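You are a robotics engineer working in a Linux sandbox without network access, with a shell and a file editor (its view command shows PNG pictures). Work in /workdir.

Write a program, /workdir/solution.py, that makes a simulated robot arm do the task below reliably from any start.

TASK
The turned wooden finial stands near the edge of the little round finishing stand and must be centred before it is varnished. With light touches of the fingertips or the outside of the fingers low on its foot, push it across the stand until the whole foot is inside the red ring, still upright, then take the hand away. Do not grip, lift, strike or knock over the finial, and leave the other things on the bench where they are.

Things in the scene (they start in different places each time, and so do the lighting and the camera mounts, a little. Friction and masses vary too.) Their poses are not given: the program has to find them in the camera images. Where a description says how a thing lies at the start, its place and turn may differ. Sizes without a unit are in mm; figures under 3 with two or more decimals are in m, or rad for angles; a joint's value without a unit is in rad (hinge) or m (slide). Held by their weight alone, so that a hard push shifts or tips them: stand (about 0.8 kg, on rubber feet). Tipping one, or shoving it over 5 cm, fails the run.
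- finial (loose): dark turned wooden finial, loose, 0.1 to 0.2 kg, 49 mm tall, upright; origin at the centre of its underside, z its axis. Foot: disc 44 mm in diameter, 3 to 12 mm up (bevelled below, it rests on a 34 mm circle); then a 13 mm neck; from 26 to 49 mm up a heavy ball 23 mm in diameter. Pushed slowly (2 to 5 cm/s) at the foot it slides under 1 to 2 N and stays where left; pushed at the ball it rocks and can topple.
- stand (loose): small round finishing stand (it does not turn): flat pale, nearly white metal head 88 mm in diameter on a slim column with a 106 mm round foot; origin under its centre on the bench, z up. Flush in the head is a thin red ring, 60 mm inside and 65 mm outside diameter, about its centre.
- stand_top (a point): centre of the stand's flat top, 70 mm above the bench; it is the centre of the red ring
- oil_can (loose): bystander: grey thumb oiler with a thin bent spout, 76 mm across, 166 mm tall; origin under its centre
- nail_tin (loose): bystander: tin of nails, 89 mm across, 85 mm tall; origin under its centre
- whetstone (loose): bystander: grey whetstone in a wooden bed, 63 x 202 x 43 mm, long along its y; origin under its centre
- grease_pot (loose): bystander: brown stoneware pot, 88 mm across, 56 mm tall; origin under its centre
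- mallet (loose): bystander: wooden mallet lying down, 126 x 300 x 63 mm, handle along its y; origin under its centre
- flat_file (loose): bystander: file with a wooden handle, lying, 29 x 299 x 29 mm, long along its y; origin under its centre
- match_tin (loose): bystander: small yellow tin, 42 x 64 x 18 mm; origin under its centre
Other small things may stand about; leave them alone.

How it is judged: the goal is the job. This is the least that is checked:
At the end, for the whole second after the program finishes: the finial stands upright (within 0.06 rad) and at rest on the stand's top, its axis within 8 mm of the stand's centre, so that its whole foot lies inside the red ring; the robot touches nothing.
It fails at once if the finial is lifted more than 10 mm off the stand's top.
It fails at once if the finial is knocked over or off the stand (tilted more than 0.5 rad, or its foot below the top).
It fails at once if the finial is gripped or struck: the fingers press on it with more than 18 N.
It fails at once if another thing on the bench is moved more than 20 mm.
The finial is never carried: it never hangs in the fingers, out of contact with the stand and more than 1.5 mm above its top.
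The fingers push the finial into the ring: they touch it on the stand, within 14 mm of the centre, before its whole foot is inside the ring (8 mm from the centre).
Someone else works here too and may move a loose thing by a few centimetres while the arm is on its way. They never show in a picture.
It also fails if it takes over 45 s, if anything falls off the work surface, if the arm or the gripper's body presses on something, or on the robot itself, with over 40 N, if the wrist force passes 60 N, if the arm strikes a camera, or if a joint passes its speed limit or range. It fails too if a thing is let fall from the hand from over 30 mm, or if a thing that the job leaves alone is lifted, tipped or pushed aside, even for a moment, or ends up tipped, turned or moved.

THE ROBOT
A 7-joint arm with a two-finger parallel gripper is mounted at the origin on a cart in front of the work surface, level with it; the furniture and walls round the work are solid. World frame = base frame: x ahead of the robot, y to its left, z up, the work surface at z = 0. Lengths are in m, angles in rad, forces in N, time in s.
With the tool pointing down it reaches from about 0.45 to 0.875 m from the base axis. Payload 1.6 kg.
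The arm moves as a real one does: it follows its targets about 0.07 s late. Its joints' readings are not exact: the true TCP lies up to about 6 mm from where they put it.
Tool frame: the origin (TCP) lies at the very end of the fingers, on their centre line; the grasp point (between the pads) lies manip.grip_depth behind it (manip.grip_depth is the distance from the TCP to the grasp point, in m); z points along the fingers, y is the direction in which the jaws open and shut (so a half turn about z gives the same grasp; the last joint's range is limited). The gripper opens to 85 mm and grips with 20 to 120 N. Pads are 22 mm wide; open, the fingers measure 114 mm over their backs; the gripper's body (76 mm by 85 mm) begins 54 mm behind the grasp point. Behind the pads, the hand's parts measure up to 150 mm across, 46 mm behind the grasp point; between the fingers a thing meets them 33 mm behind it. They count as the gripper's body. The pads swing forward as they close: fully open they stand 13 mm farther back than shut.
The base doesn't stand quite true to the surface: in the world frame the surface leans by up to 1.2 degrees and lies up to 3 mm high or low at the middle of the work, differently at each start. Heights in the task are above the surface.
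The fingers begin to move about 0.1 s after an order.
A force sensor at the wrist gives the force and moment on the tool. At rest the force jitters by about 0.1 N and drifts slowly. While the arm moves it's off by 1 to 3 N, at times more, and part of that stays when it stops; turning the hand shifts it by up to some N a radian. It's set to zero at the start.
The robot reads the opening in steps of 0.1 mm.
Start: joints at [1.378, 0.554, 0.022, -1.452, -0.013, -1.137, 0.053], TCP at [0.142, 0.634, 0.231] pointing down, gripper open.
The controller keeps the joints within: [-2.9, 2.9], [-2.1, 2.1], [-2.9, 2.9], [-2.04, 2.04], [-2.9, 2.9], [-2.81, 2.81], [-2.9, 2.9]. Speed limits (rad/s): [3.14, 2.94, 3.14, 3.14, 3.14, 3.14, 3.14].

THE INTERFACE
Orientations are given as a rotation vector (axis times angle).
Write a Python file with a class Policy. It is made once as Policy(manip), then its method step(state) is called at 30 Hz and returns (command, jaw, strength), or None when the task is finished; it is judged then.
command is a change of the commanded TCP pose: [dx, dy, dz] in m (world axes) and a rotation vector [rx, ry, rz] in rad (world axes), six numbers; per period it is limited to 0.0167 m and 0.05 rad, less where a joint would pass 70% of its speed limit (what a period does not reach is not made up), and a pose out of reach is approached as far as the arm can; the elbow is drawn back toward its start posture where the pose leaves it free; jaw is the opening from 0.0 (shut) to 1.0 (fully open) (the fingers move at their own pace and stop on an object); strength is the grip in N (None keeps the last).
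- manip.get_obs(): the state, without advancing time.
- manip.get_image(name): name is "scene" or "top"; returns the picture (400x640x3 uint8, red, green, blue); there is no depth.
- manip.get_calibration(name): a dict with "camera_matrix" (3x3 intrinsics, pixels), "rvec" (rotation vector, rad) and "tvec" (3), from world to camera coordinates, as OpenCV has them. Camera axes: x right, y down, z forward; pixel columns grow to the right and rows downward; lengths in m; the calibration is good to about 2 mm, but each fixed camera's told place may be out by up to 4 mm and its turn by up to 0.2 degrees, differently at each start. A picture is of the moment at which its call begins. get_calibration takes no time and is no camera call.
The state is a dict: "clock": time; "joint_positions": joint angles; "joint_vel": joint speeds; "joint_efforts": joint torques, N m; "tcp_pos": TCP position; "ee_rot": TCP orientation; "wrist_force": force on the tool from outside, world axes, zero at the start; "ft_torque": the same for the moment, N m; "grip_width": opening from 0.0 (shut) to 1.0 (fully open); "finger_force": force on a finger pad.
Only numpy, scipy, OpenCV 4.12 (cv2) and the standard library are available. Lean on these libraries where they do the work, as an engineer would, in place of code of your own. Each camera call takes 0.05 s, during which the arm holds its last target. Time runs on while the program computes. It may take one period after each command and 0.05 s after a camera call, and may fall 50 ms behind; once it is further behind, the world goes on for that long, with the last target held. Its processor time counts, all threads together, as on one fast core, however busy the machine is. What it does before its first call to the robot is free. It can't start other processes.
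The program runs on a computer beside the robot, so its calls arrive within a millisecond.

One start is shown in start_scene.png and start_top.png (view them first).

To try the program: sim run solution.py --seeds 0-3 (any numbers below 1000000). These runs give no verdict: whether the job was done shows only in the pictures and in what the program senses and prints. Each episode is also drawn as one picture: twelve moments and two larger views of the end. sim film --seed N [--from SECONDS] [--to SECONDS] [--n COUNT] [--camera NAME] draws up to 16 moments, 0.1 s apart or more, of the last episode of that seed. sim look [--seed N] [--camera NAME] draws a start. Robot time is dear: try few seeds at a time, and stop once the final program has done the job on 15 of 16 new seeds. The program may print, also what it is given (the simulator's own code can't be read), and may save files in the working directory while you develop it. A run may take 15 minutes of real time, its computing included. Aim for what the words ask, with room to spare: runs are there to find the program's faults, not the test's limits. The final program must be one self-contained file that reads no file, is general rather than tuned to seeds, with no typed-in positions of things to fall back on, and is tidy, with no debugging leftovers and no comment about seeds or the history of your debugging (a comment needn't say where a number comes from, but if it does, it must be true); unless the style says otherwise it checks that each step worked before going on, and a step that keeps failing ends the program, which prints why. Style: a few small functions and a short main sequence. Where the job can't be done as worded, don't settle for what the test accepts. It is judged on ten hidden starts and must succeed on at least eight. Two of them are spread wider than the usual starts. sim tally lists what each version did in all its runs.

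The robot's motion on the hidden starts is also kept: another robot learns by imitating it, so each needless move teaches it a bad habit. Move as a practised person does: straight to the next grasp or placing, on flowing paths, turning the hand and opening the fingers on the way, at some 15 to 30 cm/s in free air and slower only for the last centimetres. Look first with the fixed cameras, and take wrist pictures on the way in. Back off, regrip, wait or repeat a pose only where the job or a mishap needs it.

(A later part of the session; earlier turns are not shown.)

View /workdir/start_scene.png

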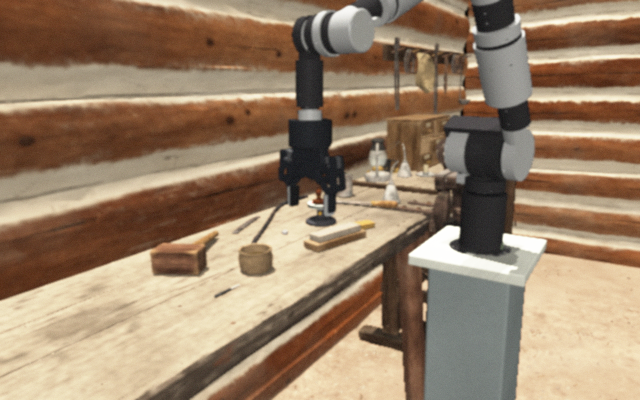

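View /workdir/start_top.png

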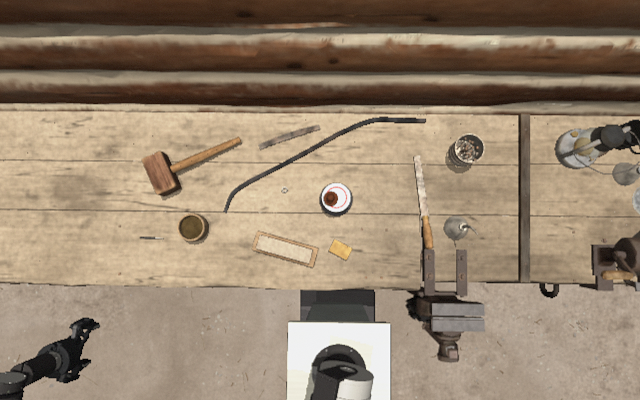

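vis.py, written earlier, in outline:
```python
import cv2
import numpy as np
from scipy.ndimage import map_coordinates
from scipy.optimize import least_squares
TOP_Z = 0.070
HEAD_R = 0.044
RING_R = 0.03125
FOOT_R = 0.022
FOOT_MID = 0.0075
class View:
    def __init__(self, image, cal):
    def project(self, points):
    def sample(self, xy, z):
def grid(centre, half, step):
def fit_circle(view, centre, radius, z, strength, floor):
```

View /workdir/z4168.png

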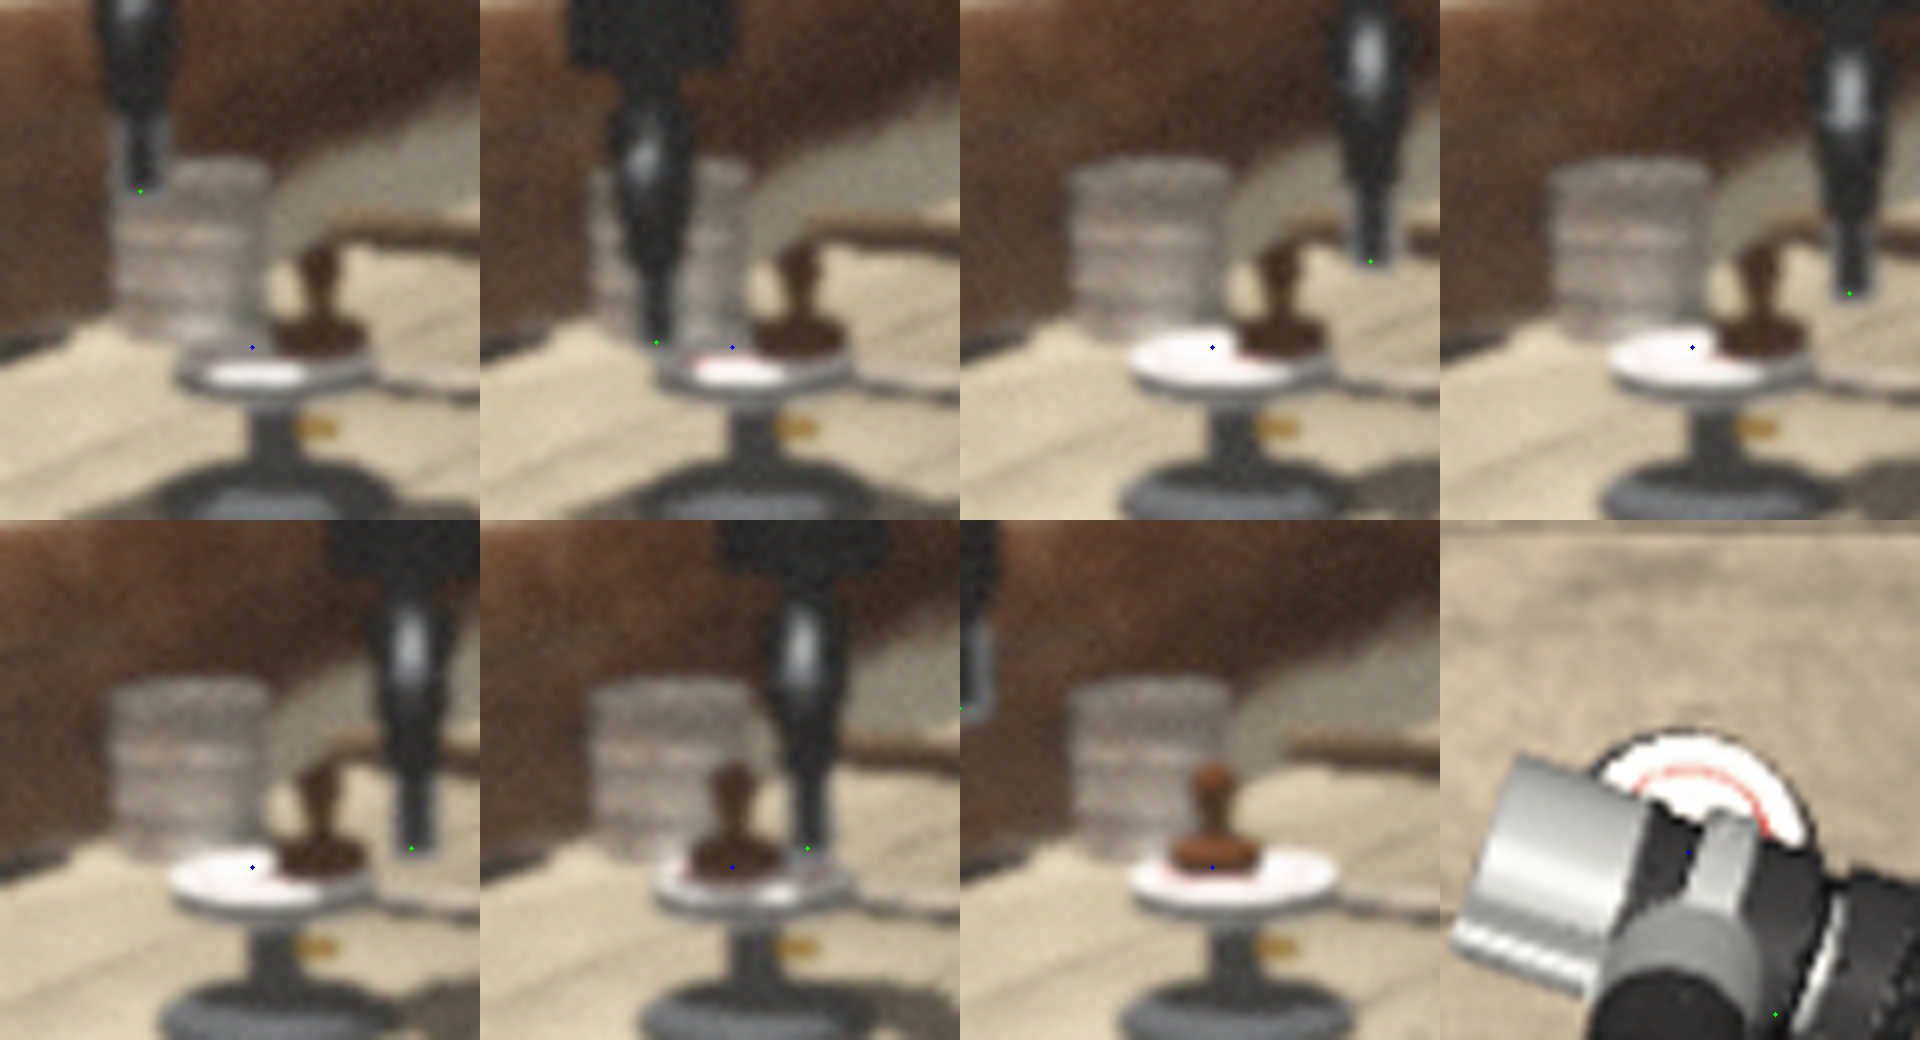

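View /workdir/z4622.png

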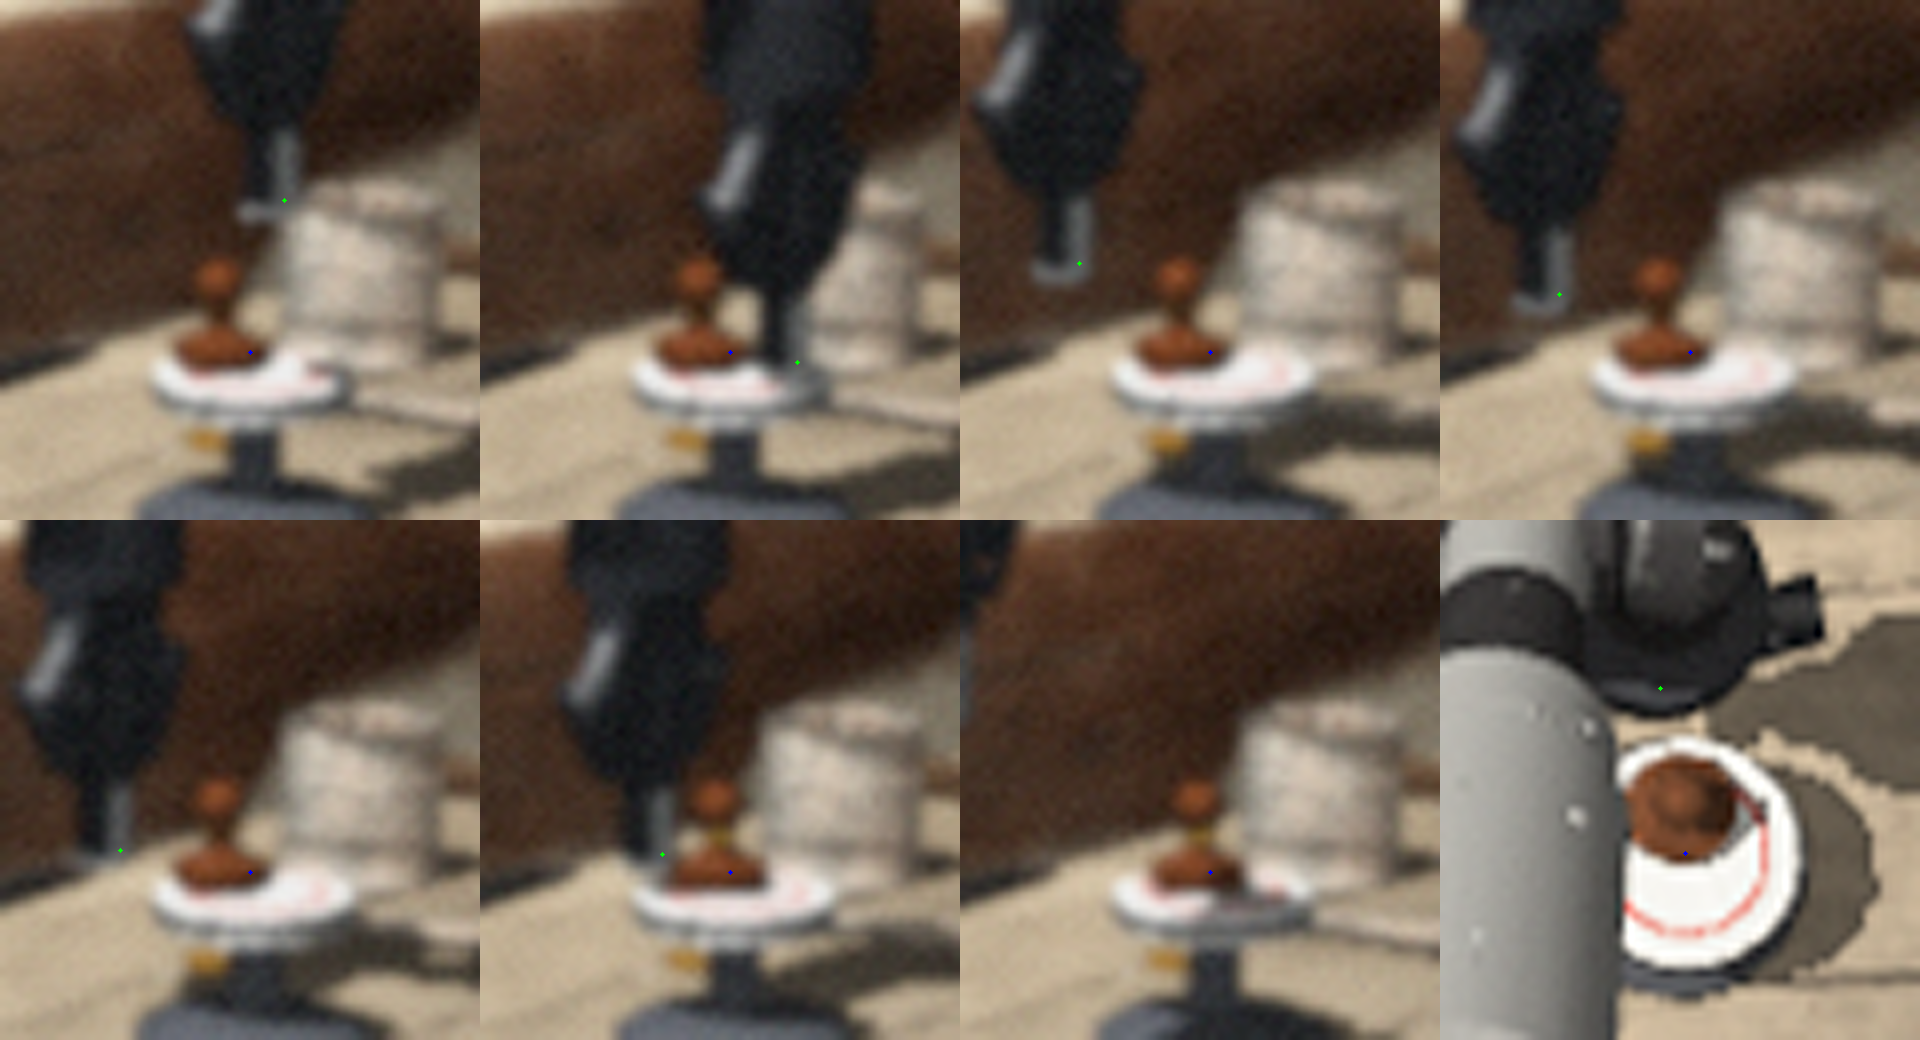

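```bash
cd /workdir; cat > an2.py <<'E'
from vis import *
import pickle
from scipy.spatial.transform import Rotation as Rot
rows=[];tops=[]
for i in (4168,3323,4622):
    log,pics=pickle.load(open(f'data/e_{i}.pkl','rb'))
    sel=[p for p in pics if p[1]=='scene']
    row=[]
    for tag,n,st,im,cal in [sel[k] for k in (0,1,3,6,9,12)]:
        v=View(im,cal); u=v.project(st['tcp_pos']).astype(int)
        z=cv2.resize(im[u[1]-40:u[1]+10,u[0]-25:u[0]+25,::-1],None,fx=6,fy=6,interpolation=cv2.INTER_CUBIC)
        z=(255*(z/255.)**.6).astype(np.uint8)
        R=Rot.from_rotvec(st['ee_rot']);g=st['grip_width']*.0425
        for x in(-.011,.011):
          for y in(-.0075-g,.0075+g):
            for zz in (0,-.0375):
              q=(v.project(st['tcp_pos']+R.apply([x,y,zz]))-u+[25.5,40.5])*6; cv2.circle(z,tuple(q.astype(int).tolist()),1,(0,255,0),-1)
        row.append(z)
    rows.append(np.hstack(row))
    T=[p[3] for p in pics if p[1]=='top']; tops.append(cv2.resize(cv2.absdiff(T[0],T[-1]),(600,375))*3)
cv2.imwrite('z.png',np.vstack(rows+[np.hstack(tops)]))
E
python3 an2.py
```

View /workdir/z.png

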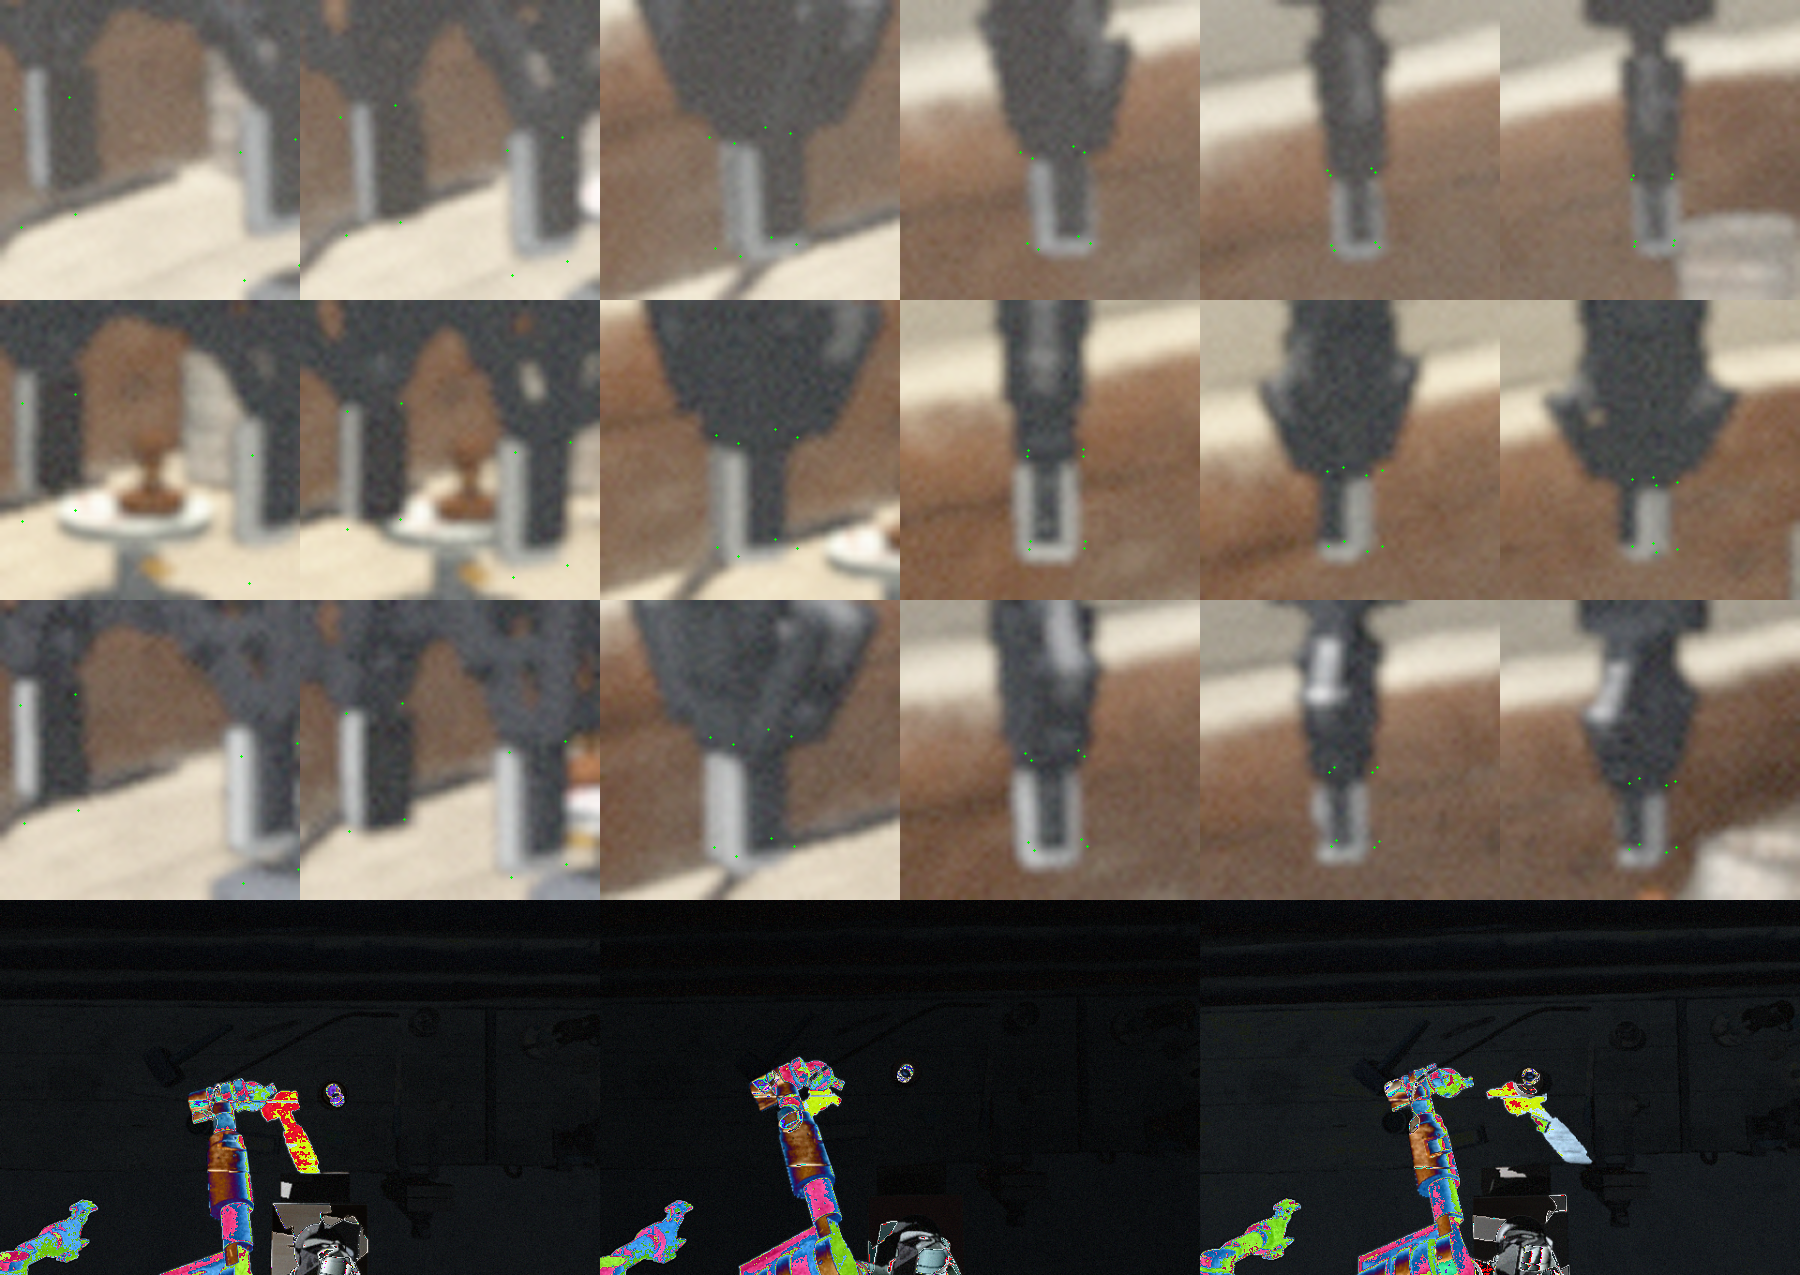

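```bash
cd /workdir; cat > vis2.py <<'E'
from vis import *
from itertools import product
from scipy.spatial.transform import Rotation as Rot
FINE=5; SEARCH=5; BLUR=0.9
def disc(centre, radius, *heights):
    a = np.linspace(0, 2 * np.pi, 32, endpoint=False)
    return np.vstack([np.c_[centre + radius * np.c_[np.cos(a), np.sin(a)], np.full(32, z)] for z in heights])

def align(view, solids, lo, hi, backdrop, dbg=None):
    w, h = hi - lo
    label = np.zeros(((h + 2 * SEARCH) * FINE, (w + 2 * SEARCH) * FINE), np.uint8)
    for shade, points in solids:
        uv = (view.project(points) - lo + SEARCH + 0.5) * FINE - 0.5
        cv2.fillConvexPoly(label, cv2.convexHull(np.int32(uv * 16)), shade, shift=4)
    cover = np.dstack([cv2.GaussianBlur(np.float32(label == k), (0, 0), BLUR * FINE) for k in range(label.max() + 1)])
    seen = view.image[lo[1]:hi[1], lo[0]:hi[0]].reshape(-1, 3)
    def misfit(shift,show=False):
        u, v = SEARCH * FINE + FINE // 2 - np.array(shift)
        c = cover[v::FINE, u::FINE][:h, :w].reshape(w * h, -1)
        tot=0;out=[]
        for k in range(3):
            A = np.c_[c[:, 1:], c[:, :1] * backdrop[..., k]]
            x = np.linalg.solve(A.T @ A + 1e-3*np.eye(A.shape[1]), A.T @ seen[:, k])
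            out.append(A@x); tot += np.log1p(((A @ x - seen[:, k])/15) ** 2).sum()
        if show: dbg.append(np.vstack([seen.reshape(h,w,3),np.array(out).T.reshape(h,w,3)]))
        return tot/seen.size
    coarse = range(-(SEARCH - 1) * FINE, SEARCH * FINE, FINE)
    best = min(product(coarse, coarse), key=misfit)
    best = min(product(*[range(b - 3, b + 4) for b in best]), key=misfit)
    if dbg is not None: misfit(best,True)
    return np.array(best) / FINE, misfit(best)

def window(view, points, margin):
    uv = view.project(points)
    return np.int32(np.round(uv.min(0) - margin)), np.int32(np.round(uv.max(0) + margin)) + 1

def stand_shift(view, c, f, dbg=None, T=0.008):
    z = TOP_Z
    solids = [(4, disc(c, 0.011, 0.02, z - T)), (3, disc(c, HEAD_R, z - T, z)), (1, disc(c, HEAD_R, z)),
              (2, np.vstack([disc(f, 0.017, z), disc(f, FOOT_R, z + 0.003, z + 0.012)])), (2, disc(f, 0.0065, z, z + 0.03)),
              (2, np.vstack([disc(f, 0.0115*np.cos(a), z+0.0375+0.0115*np.sin(a)) for a in np.linspace(-1.3,1.3,7)]))]
    shift = np.zeros(2)
    lo, hi = window(view, disc(c, HEAD_R, z - T, z + 0.008), 3)
    w, h = hi - lo
    gu, gv = np.meshgrid(np.linspace(0, 1, w), np.linspace(0, 1, h))
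    back = np.stack([a.ravel()*b.ravel() for a in ((1-gu)**2,gu*(1-gu), gu**2) for b in (gv, 1 - gv)], 1)
    return align(view, solids, lo, hi, np.dstack([back] * 3), dbg)

def finger_shift(view, empty, st, dbg=None):
    R = Rot.from_rotvec(st['ee_rot']); p = st['tcp_pos']; g = st['grip_width'] * 0.0425
    def box(x, ys, zs): return p + R.apply([(a, b, -c) for a in (-x, x) for b in ys for c in zs])
    near = np.sign(R.inv().apply(view.eye - p)[1])
    def back(s): return (2, box(0.0065, (s*(g + 0.0075), s*(g + 0.0135)), (0.003, 0.04)))
    def pad(s): return (1, box(0.011, (s*g, s*(g + 0.0075)), (0, 0.0375)))
    def link(s): return (2, np.vstack([box(0.009, (s*g, s*(g + 0.016)), (0.0385,)), box(0.0135, (s*g, s*(g + 0.032)), (0.065,))]))
    solids = [back(-near), link(-near), pad(-near), pad(near), back(near), link(near)]
    lo, hi = window(view, box(0.011, (-g-0.0135, g+0.0135), (-0.002, 0.032)), 4)
    return align(view, solids, lo, hi, empty.image[lo[1]:hi[1], lo[0]:hi[0]].reshape(-1, 1, 3), dbg)

def to_world(view, shift, p):
    depth = (view.R @ p + view.t)[2]
    d = view.R.T @ np.r_[shift * depth / view.K[0, 0], 0]
    ray = (p - view.eye) / np.linalg.norm(p - view.eye)
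    return d - ray * (d @ ray)
E
cat > an3.py <<'E'
from vis2 import *
import pickle,time
np.set_printoptions(precision=2,suppress=True,linewidth=200)
rows=[]
for i,zt in ((4168,72.8),(3323,69.5),(4622,69.2)):
    log,pics=pickle.load(open(f'data/e_{i}.pkl','rb'))
    v=View(*pics[0][3:]); _,h,_,f=find_top(v); c,f=h[0],f[0]
    sel=[p for p in pics if p[1]=='scene']; dbg=[];S=[]
    for k in (4,6,8,10):
        v=View(*sel[k][3:]);t=time.time(); s,m=stand_shift(v,c,f,dbg); S.append(to_world(v,s,np.r_[c,.07])); print('stand',s,round(m,2),round(time.time()-t,3))
    S=np.median(S,0); e=View(*sel[6][3:])
    for k in range(10,19):
        v=View(*sel[k][3:]);st=sel[k][2]; t=time.time(); s,m=finger_shift(v,e,st,dbg); print('fing',s,round(m,2),(S-to_world(v,s,st['tcp_pos']))*1e3,'true dz',round(zt-70,1),round(time.time()-t,3))
    row=np.hstack([np.pad(d,((0,48-len(d)),(0,1),(0,0))) for d in dbg[1:]]); rows.append(np.pad(row,((0,0),(0,310-row.shape[1]),(0,0))))
cv2.imwrite('z.png',cv2.resize(np.vstack(rows).clip(0,255).astype(np.uint8)[...,::-1],None,fx=6,fy=6,interpolation=cv2.INTER_NEAREST))
E
OMP_NUM_THREADS=1 python3 an3.py
```

View /workdir/z.png

```text
stand [2.6 0.8] 0.71 0.025
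stand [2.6 0.8] 0.7 0.02
stand [2.6 0.8] 0.69 0.019
stand [2.6 0.8] 0.68 0.019
fing [0.6 1.4] 0.15 [-6.09 -3.9   1.41] true dz 2.8 0.013
fing [0.6 1.6] 0.15 [-5.95 -4.02  2.22] true dz 2.8 0.012
fing [0.6 1.4] 0.14 [-5.92 -3.91  1.7 ] true dz 2.8 0.013
fing [0.6 0. ] 0.13 [-6.21 -3.1  -2.9 ] true dz 2.8 0.013
fing [0.4 0.2] 0.13 [-6.71 -3.6  -2.25] true dz 2.8 0.012
fing [0.6 0.2] 0.63 [-6.11 -3.23 -2.22] true dz 2.8 0.012
fing [0.8 2.2] 0.62 [-4.85 -4.28  4.58] true dz 2.8 0.012
fing [0.6 0.6] 0.15 [-5.94 -3.6  -0.91] true dz 2.8 0.012
fing [0.8 0.6] 0.16 [-5.33 -3.27 -0.89] true dz 2.8 0.012
stand [-0.6  1.6] 0.76 0.02
stand [-0.6  1.6] 0.75 0.019
stand [-0.6  1.6] 0.75 0.019
stand [-0.6  1.6] 0.75 0.019
fing [-2.4  1.4] 0.19 [-4.4  -3.1  -1.11] true dz -0.5 0.014
fing [-2.2  1.4] 0.15 [-4.22 -2.81 -0.9 ] true dz -0.5 0.013
fing [-2.2  1.4] 0.16 [-4.46 -2.86 -0.74] true dz -0.5 0.013
fing [-2.2  1.4] 0.12 [-4.65 -2.87 -0.62] true dz -0.5 0.013
fing [-2.2  1.4] 0.14 [-4.73 -2.88 -0.56] true dz -0.5 0.013
fing [-2.2  1.2] 0.21 [-4.78 -2.92 -1.23] true dz -0.5 0.012
fing [-2.6  3.8] 0.54 [-4.69 -5.41  7.6 ] true dz -0.5 0.012
fing [-2.2  1.2] 0.21 [-4.6  -2.47 -1.39] true dz -0.5 0.013
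fing [-2.4  1.4] 0.22 [-5.06 -2.99 -0.74] true dz -0.5 0.013
stand [0.6 2. ] 0.88 0.019
stand [0.6 2. ] 0.87 0.019
stand [0.6 2.2] 0.86 0.019
stand [0.8 3.4] 0.84 0.019
fing [-2.4  2.4] 0.24 [-7.96 -5.48  0.09] true dz -0.8 0.013
fing [-2.4  2.4] 0.26 [-8.29 -5.53  0.42] true dz -0.8 0.013
fing [-2.2  2.4] 0.2 [-7.98 -5.15  0.66] true dz -0.8 0.013
fing [-2.4  2.2] 0.18 [-8.78 -5.39  0.14] true dz -0.8 0.013
fing [-2.2  1.2] 0.16 [-8.62 -4.45 -3.16] true dz -0.8 0.013
fing [-1.4  1.2] 0.25 [-6.26 -3.11 -3.14] true dz -0.8 0.012
fing [-1.4  2. ] 0.51 [-5.91 -3.7  -0.43] true dz -0.8 0.013
fing [-2.2  2.2] 0.18 [-8.18 -5.62  0.35] true dz -0.8 0.012
fing [-2.2  2. ] 0.17 [-8.23 -5.56 -0.34] true dz -0.8 0.012
```

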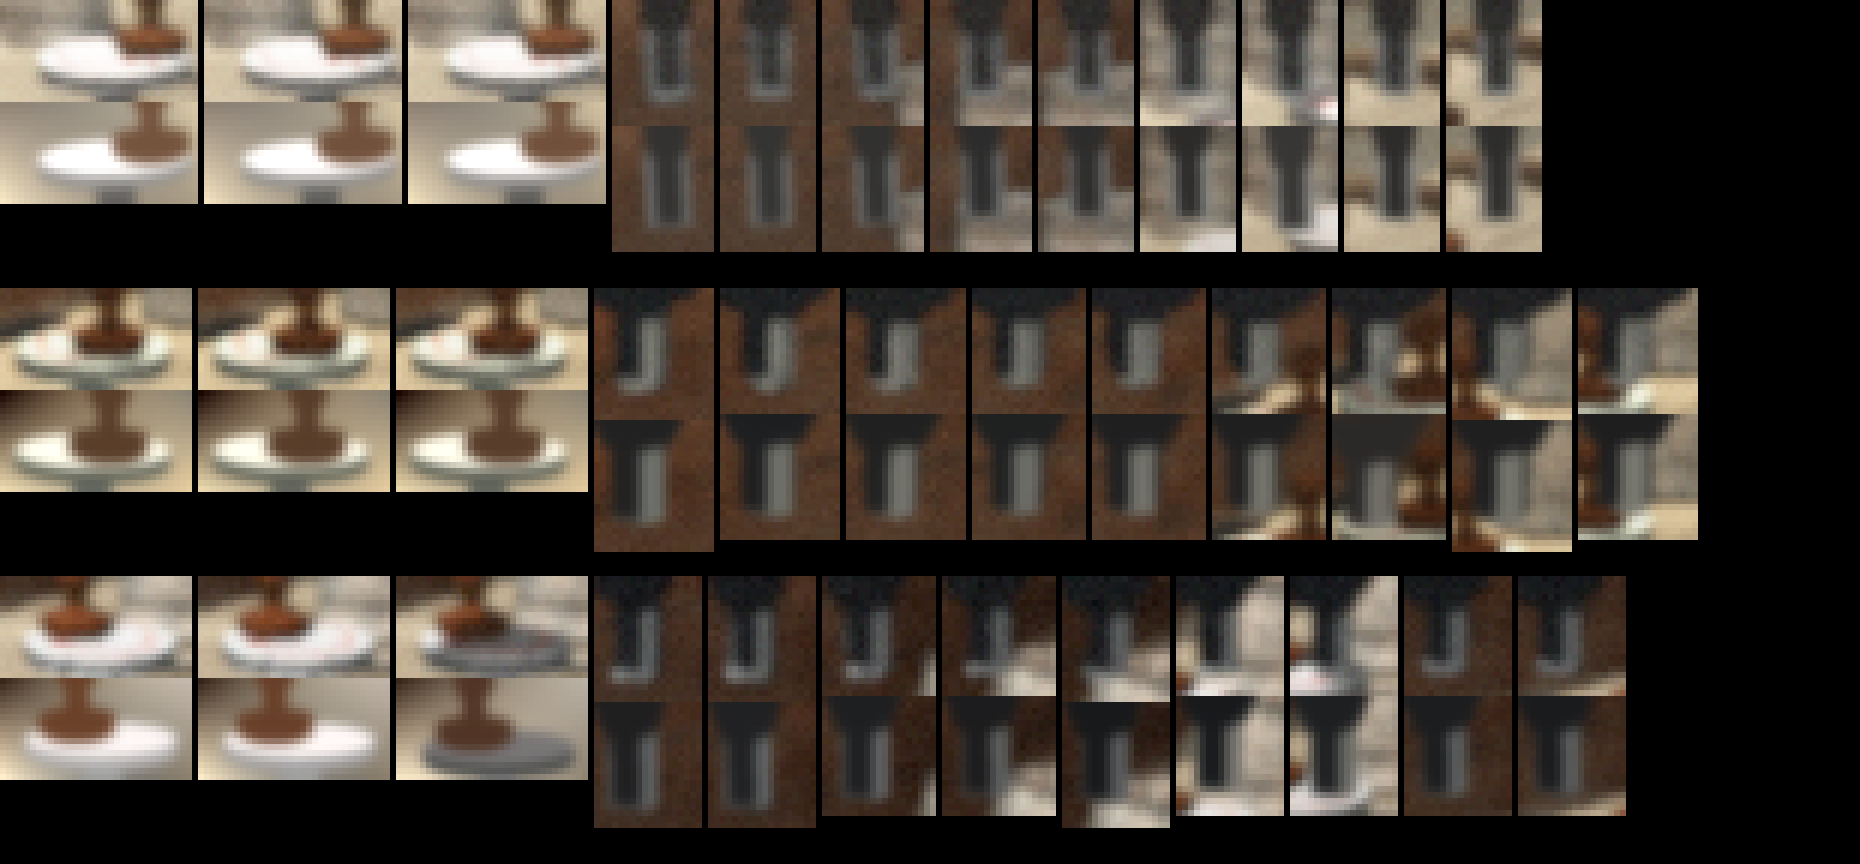

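```bash
cd /workdir; python3 - <<'E'
import re
s=open('vis2.py').read()
s=s.replace("FINE=5;","P=dict(toe=.004,toey=.0135,toex=.009,backx=.0065,backy=.0135,pady=.0075,padz=.0375,linkx=.009,linky=.016,linkY=.032,T=.008,col=.011,blur=.9,padx=.011)\nFINE=5;")
s=s.replace("BLUR * FINE","P['blur'] * FINE").replace("    z = TOP_Z\n","    z = TOP_Z; T=P['T']\n").replace("disc(c, 0.011,","disc(c, P['col'],")
a=s.index("    def back(s)");b=s.index("    lo, hi = window(view, box")
s=s[:a]+'''    def back(s): return (2, box(P['backx'], (s*(g + P['pady']), s*(g + P['backy'])), (P['toe'], 0.04)))
    def toe(s): return (1, box(P['toex'], (s*g, s*(g + P['toey'])), (0,P['toe'])))
    def pad(s): return (1, box(P['padx'], (s*g, s*(g + P['pady'])), (0, P['padz'])))
    def link(s): return (2, np.vstack([box(P['linkx'], (s*g, s*(g + P['linky'])), (P['padz'],)), box(0.0135, (s*g, s*(g + P['linkY'])), (0.065,))]))
    solids = [toe(-near),back(-near), link(-near), pad(-near), pad(near), toe(near),back(near), link(near)]
'''+s[b:]
open('vis2.py','w').write(s)
E
cat > opt.py <<'E'
from vis2 import *
import pickle
np.set_printoptions(precision=3,suppress=True,linewidth=200)
F=[];S=[]
for i in (4168,3323,4622):
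    log,pics=pickle.load(open(f'data/e_{i}.pkl','rb'))
    k=min(log,key=lambda l:np.hypot(*l[1]['tcp_pos'][:2]))[1]; print(np.hypot(*k['tcp_pos'][:2]),k['tcp_pos'],k['joint_positions'])
    k=[l for l in log if l[0]=='touch'][-1][1]; print(np.hypot(*k['tcp_pos'][:2]),k['tcp_pos'],k['joint_positions'])
    _,h,_,f=find_top(View(*pics[0][3:]));sel=[p for p in pics if p[1]=='scene']
    S+=[(View(*sel[k][3:]),h[0],f[0]) for k in (5,7)]
    F+=[(View(*sel[k][3:]),View(*sel[6 if k>9 else 12][3:]),sel[k][2]) for k in (5,7,10,11,12,13,14,17,18)]
def run(keys,cost):
    best=cost()
    for it in range(5):
        for k in keys:
            for sg in(1,-1):
                d=sg*(0.1 if k=='blur' else .001); P[k]+=d; c=cost()
                if c<best: best=c;break
                P[k]-=d
        print(best,{k:round(P[k],4) for k in keys})
run('toe toey toex backx backy pady padz linkx linky linkY padx blur'.split(),lambda:np.mean([finger_shift(*a)[1] for a in F]))
run(['T','col'],lambda:np.mean([stand_shift(*a)[1] for a in S]))
pickle.dump(P,open('P.pkl','wb'))
E
OMP_NUM_THREADS=1 python3 opt.py; sed -i 's/^import pickle,time/import pickle,time;P.update(pickle.load(open("P.pkl","rb")))/' an3.py; OMP_NUM_THREADS=1 python3 an3.py
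```

View /workdir/z.png

```text
0.46071666847992454 [ 0.455 -0.073  0.087] [ 0.096  0.518 -0.255 -2.024  0.215 -0.626 -0.792]
0.5461909039295278 [ 0.546 -0.025  0.073] [ 0.108  0.62  -0.145 -1.839  0.133 -0.691 -0.603]
0.5050838393339201 [0.502 0.055 0.084] [ 0.252  0.543 -0.117 -1.948  0.097 -0.657  0.508]
0.592215058257896 [0.592 0.014 0.069] [ 0.147  0.678 -0.113 -1.723  0.103 -0.746  0.417]
0.5073280639445238 [ 0.505 -0.046  0.077] [ 0.158  0.599 -0.268 -1.904  0.245 -0.675 -0.375]
0.5095252115959518 [ 0.507 -0.047  0.069] [ 0.154  0.613 -0.264 -1.907  0.25  -0.652 -0.381]
0.124997633602816 {'toe': 0.005, 'toey': 0.0125, 'toex': 0.008, 'backx': 0.0055, 'backy': 0.0135, 'pady': 0.0065, 'padz': 0.0365, 'linkx': 0.01, 'linky': 0.017, 'linkY': 0.033, 'padx': 0.01, 'blur': 1.0}
0.11780011255677447 {'toe': 0.006, 'toey': 0.0115, 'toex': 0.007, 'backx': 0.0055, 'backy': 0.0135, 'pady': 0.0065, 'padz': 0.0375, 'linkx': 0.011, 'linky': 0.018, 'linkY': 0.034, 'padx': 0.01, 'blur': 1.0}
0.11682907123142633 {'toe': 0.006, 'toey': 0.0105, 'toex': 0.007, 'backx': 0.0055, 'backy': 0.0135, 'pady': 0.0065, 'padz': 0.0375, 'linkx': 0.011, 'linky': 0.017, 'linkY': 0.035, 'padx': 0.01, 'blur': 1.1}
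0.11586189389462084 {'toe': 0.006, 'toey': 0.0105, 'toex': 0.007, 'backx': 0.0055, 'backy': 0.0135, 'pady': 0.0065, 'padz': 0.0375, 'linkx': 0.011, 'linky': 0.016, 'linkY': 0.036, 'padx': 0.01, 'blur': 1.1}
0.1152607098253626 {'toe': 0.006, 'toey': 0.0105, 'toex': 0.007, 'backx': 0.0055, 'backy': 0.0135, 'pady': 0.0065, 'padz': 0.0375, 'linkx': 0.011, 'linky': 0.016, 'linkY': 0.037, 'padx': 0.01, 'blur': 1.1}
0.7773454760236577 {'T': 0.009, 'col': 0.012}
0.7671161430550436 {'T': 0.01, 'col': 0.012}
0.7630955997488703 {'T': 0.011, 'col': 0.012}
0.7606767574409528 {'T': 0.012, 'col': 0.012}
0.7606767574409528 {'T': 0.012, 'col': 0.012}
stand [2.6 0.8] 0.68 0.02
stand [2.6 0.8] 0.67 0.02
stand [2.6 0.8] 0.66 0.02
stand [2.8 1. ] 0.65 0.02
fing [0.6 1. ] 0.07 [-6.19 -3.67  0.18] true dz 2.8 0.013
fing [0.6 1. ] 0.08 [-6.09 -3.67  0.3 ] true dz 2.8 0.013
fing [0.6 1. ] 0.07 [-6.02 -3.68  0.39] true dz 2.8 0.013
fing [0.6 0.8] 0.08 [-6.01 -3.57 -0.22] true dz 2.8 0.013
fing [0.6 1. ] 0.05 [-5.93 -3.69  0.48] true dz 2.8 0.012
fing [0.6 0.4] 0.63 [-6.04 -3.37 -1.55] true dz 2.8 0.012
fing [0.8 1.8] 0.64 [-4.99 -4.    3.22] true dz 2.8 0.012
fing [0.6 1. ] 0.08 [-5.82 -3.86  0.44] true dz 2.8 0.012
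fing [0.6 0.8] 0.1 [-5.87 -3.74 -0.23] true dz 2.8 0.012
stand [-0.4  1.4] 0.74 0.021
stand [-0.4  1.4] 0.73 0.02
stand [-0.4  1.4] 0.73 0.02
stand [-0.4  1.4] 0.73 0.02
fing [-2.4  1.2] 0.12 [-4.94 -3.52 -1.05] true dz -0.5 0.013
fing [-2.2  1. ] 0.11 [-4.83 -3.13 -1.5 ] true dz -0.5 0.013
fing [-2.2  1.2] 0.12 [-5.01 -3.27 -0.72] true dz -0.5 0.013
fing [-2.2  1.2] 0.1 [-5.19 -3.28 -0.61] true dz -0.5 0.013
fing [-2.2  1. ] 0.13 [-5.36 -3.19 -1.24] true dz -0.5 0.013
fing [-2.2  1. ] 0.18 [-5.34 -3.31 -1.23] true dz -0.5 0.013
fing [-2.8  4.2] 0.56 [-5.55 -6.58  9.63] true dz -0.5 0.013
fing [-2.2  1. ] 0.15 [-5.16 -2.87 -1.36] true dz -0.5 0.013
fing [-2.4  1.2] 0.15 [-5.62 -3.39 -0.71] true dz -0.5 0.013
stand [0.6 2.4] 0.9 0.02
stand [0.6 2.4] 0.88 0.019
stand [0.6 2.4] 0.87 0.019
stand [0.8 3.2] 0.81 0.019
fing [-2.2  1.8] 0.14 [-7.77 -4.59 -2.77] true dz -0.8 0.013
fing [-2.   1.8] 0.16 [-7.54 -4.25 -2.52] true dz -0.8 0.013
fing [-2.  2.] 0.11 [-7.68 -4.35 -1.68] true dz -0.8 0.013
fing [-2.2  1.8] 0.12 [-8.47 -4.59 -2.22] true dz -0.8 0.013
fing [-2.   1.4] 0.1 [-8.1  -3.99 -3.51] true dz -0.8 0.013
fing [-1.6  1. ] 0.18 [-7.05 -3.15 -4.84] true dz -0.8 0.013
fing [-1.6  1.8] 0.51 [-6.7  -3.74 -2.13] true dz -0.8 0.012
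fing [-2.   1.8] 0.11 [-7.88 -4.75 -2.05] true dz -0.8 0.012
fing [-2.   1.8] 0.1 [-7.86 -4.81 -2.05] true dz -0.8 0.012
```

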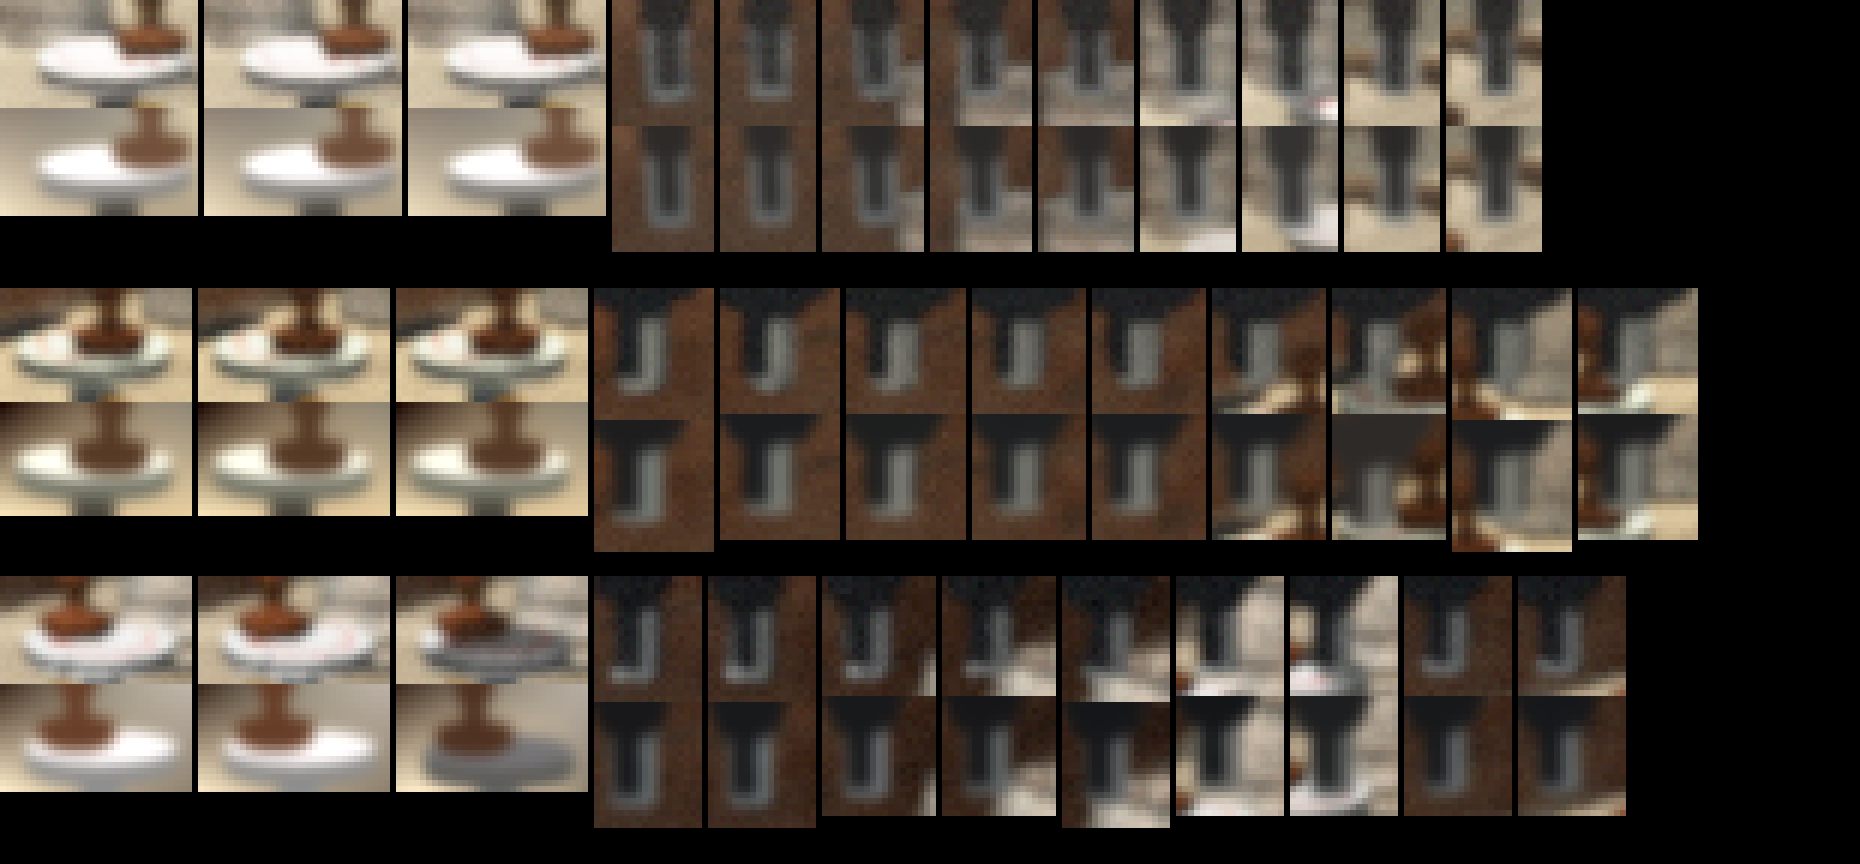

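```bash
cd /workdir; cat > kin.py <<'E'
import numpy as np,pickle,itertools
from scipy.spatial.transform import Rotation as Rot
from scipy.optimize import least_squares
np.set_printoptions(precision=4,suppress=True,linewidth=200)
L=[l[1] for i in (4168,3323,4622) for l in pickle.load(open(f'data/e_{i}.pkl','rb'))[0][::5]]
Q=np.array([l['joint_positions'] for l in L]);P=np.array([l['tcp_pos'] for l in L]);E=Rot.from_rotvec([l['ee_rot'] for l in L])
def chain(Q,sg):
    R=Rot.identity(len(Q));out=[]
    for j,a in enumerate('zyzyzyz'): R=R*Rot.from_euler(a,Q[:,j]*sg[j]);out.append(R)
    return out
def err(sg):
    D=chain(Q,sg)[-1].inv()*E; return (D*D.mean().inv()).magnitude().max()
sg=min(itertools.product((1,-1),repeat=7),key=err);print(sg,err(sg));C=chain(Q,sg);T=(C[-1].inv()*E).mean();print(T.as_rotvec())
def A(Q):
    C=chain(Q,sg);M=[c.as_matrix() for c in C]
    return np.dstack([np.tile([0,0,1.],(len(Q),1)),M[1][:,:,2],M[2][:,:,0],M[3][:,:,2],M[3][:,:,0],M[4][:,:,1],M[5][:,:,2],M[5][:,:,0],M[0][:,:,0],M[0][:,:,1],M[2][:,:,1]])
x=np.linalg.lstsq(A(Q).reshape(-1,11),P.ravel(),rcond=None)[0];print(x,abs(A(Q)@x-P).max())
for z in(.075,.15):
 for lean in (0,4,8,12,16):
    R=Rot.from_euler('y',lean,degrees=True)*Rot.from_euler('x',np.pi)
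    def f(u):
        q=np.r_[u[:2],-.2,-2.03,u[2:5]][None]
        return np.r_[(A(q)@x)[0]-[u[5],0,z],(chain(q,sg)[-1]*T*R.inv()).as_rotvec()[0]]
    print(z,lean,least_squares(f,[.2,.5,.2,-.6,0,.45]).x)
E
python3 kin.py
```

```text
(1, 1, 1, -1, 1, -1, 1) 1.4591096032893954e-15
[-0.      0.      3.1414]
[ 0.281   0.5116 -0.      0.4172  0.     -0.0459  0.3085  0.     -0.      0.0827 -0.0644] 5.662137425588298e-15
0.075 0 [ 0.2123  0.5309  0.1799 -0.597  -0.1099  0.4664]
0.075 4 [ 0.2123  0.5332  0.1686 -0.6642 -0.1008  0.4455]
0.075 8 [ 0.2121  0.5386  0.1605 -0.7286 -0.0949  0.4249]
0.075 12 [ 0.2118  0.5471  0.1547 -0.79   -0.0912  0.4048]
0.075 16 [ 0.2113  0.5586  0.1505 -0.8484 -0.0894  0.3851]
0.15 0 [ 0.2236  0.3679  0.1047 -0.7532 -0.0396  0.4467]
0.15 4 [ 0.2234  0.3698  0.1015 -0.821  -0.0376  0.4257]
0.15 8 [ 0.223   0.3751  0.0998 -0.8857 -0.037   0.4052]
0.15 12 [ 0.2223  0.3837  0.0991 -0.9472 -0.0377  0.3855]
0.15 16 [ 0.2213  0.3955  0.0991 -1.0055 -0.0393  0.3665]
```

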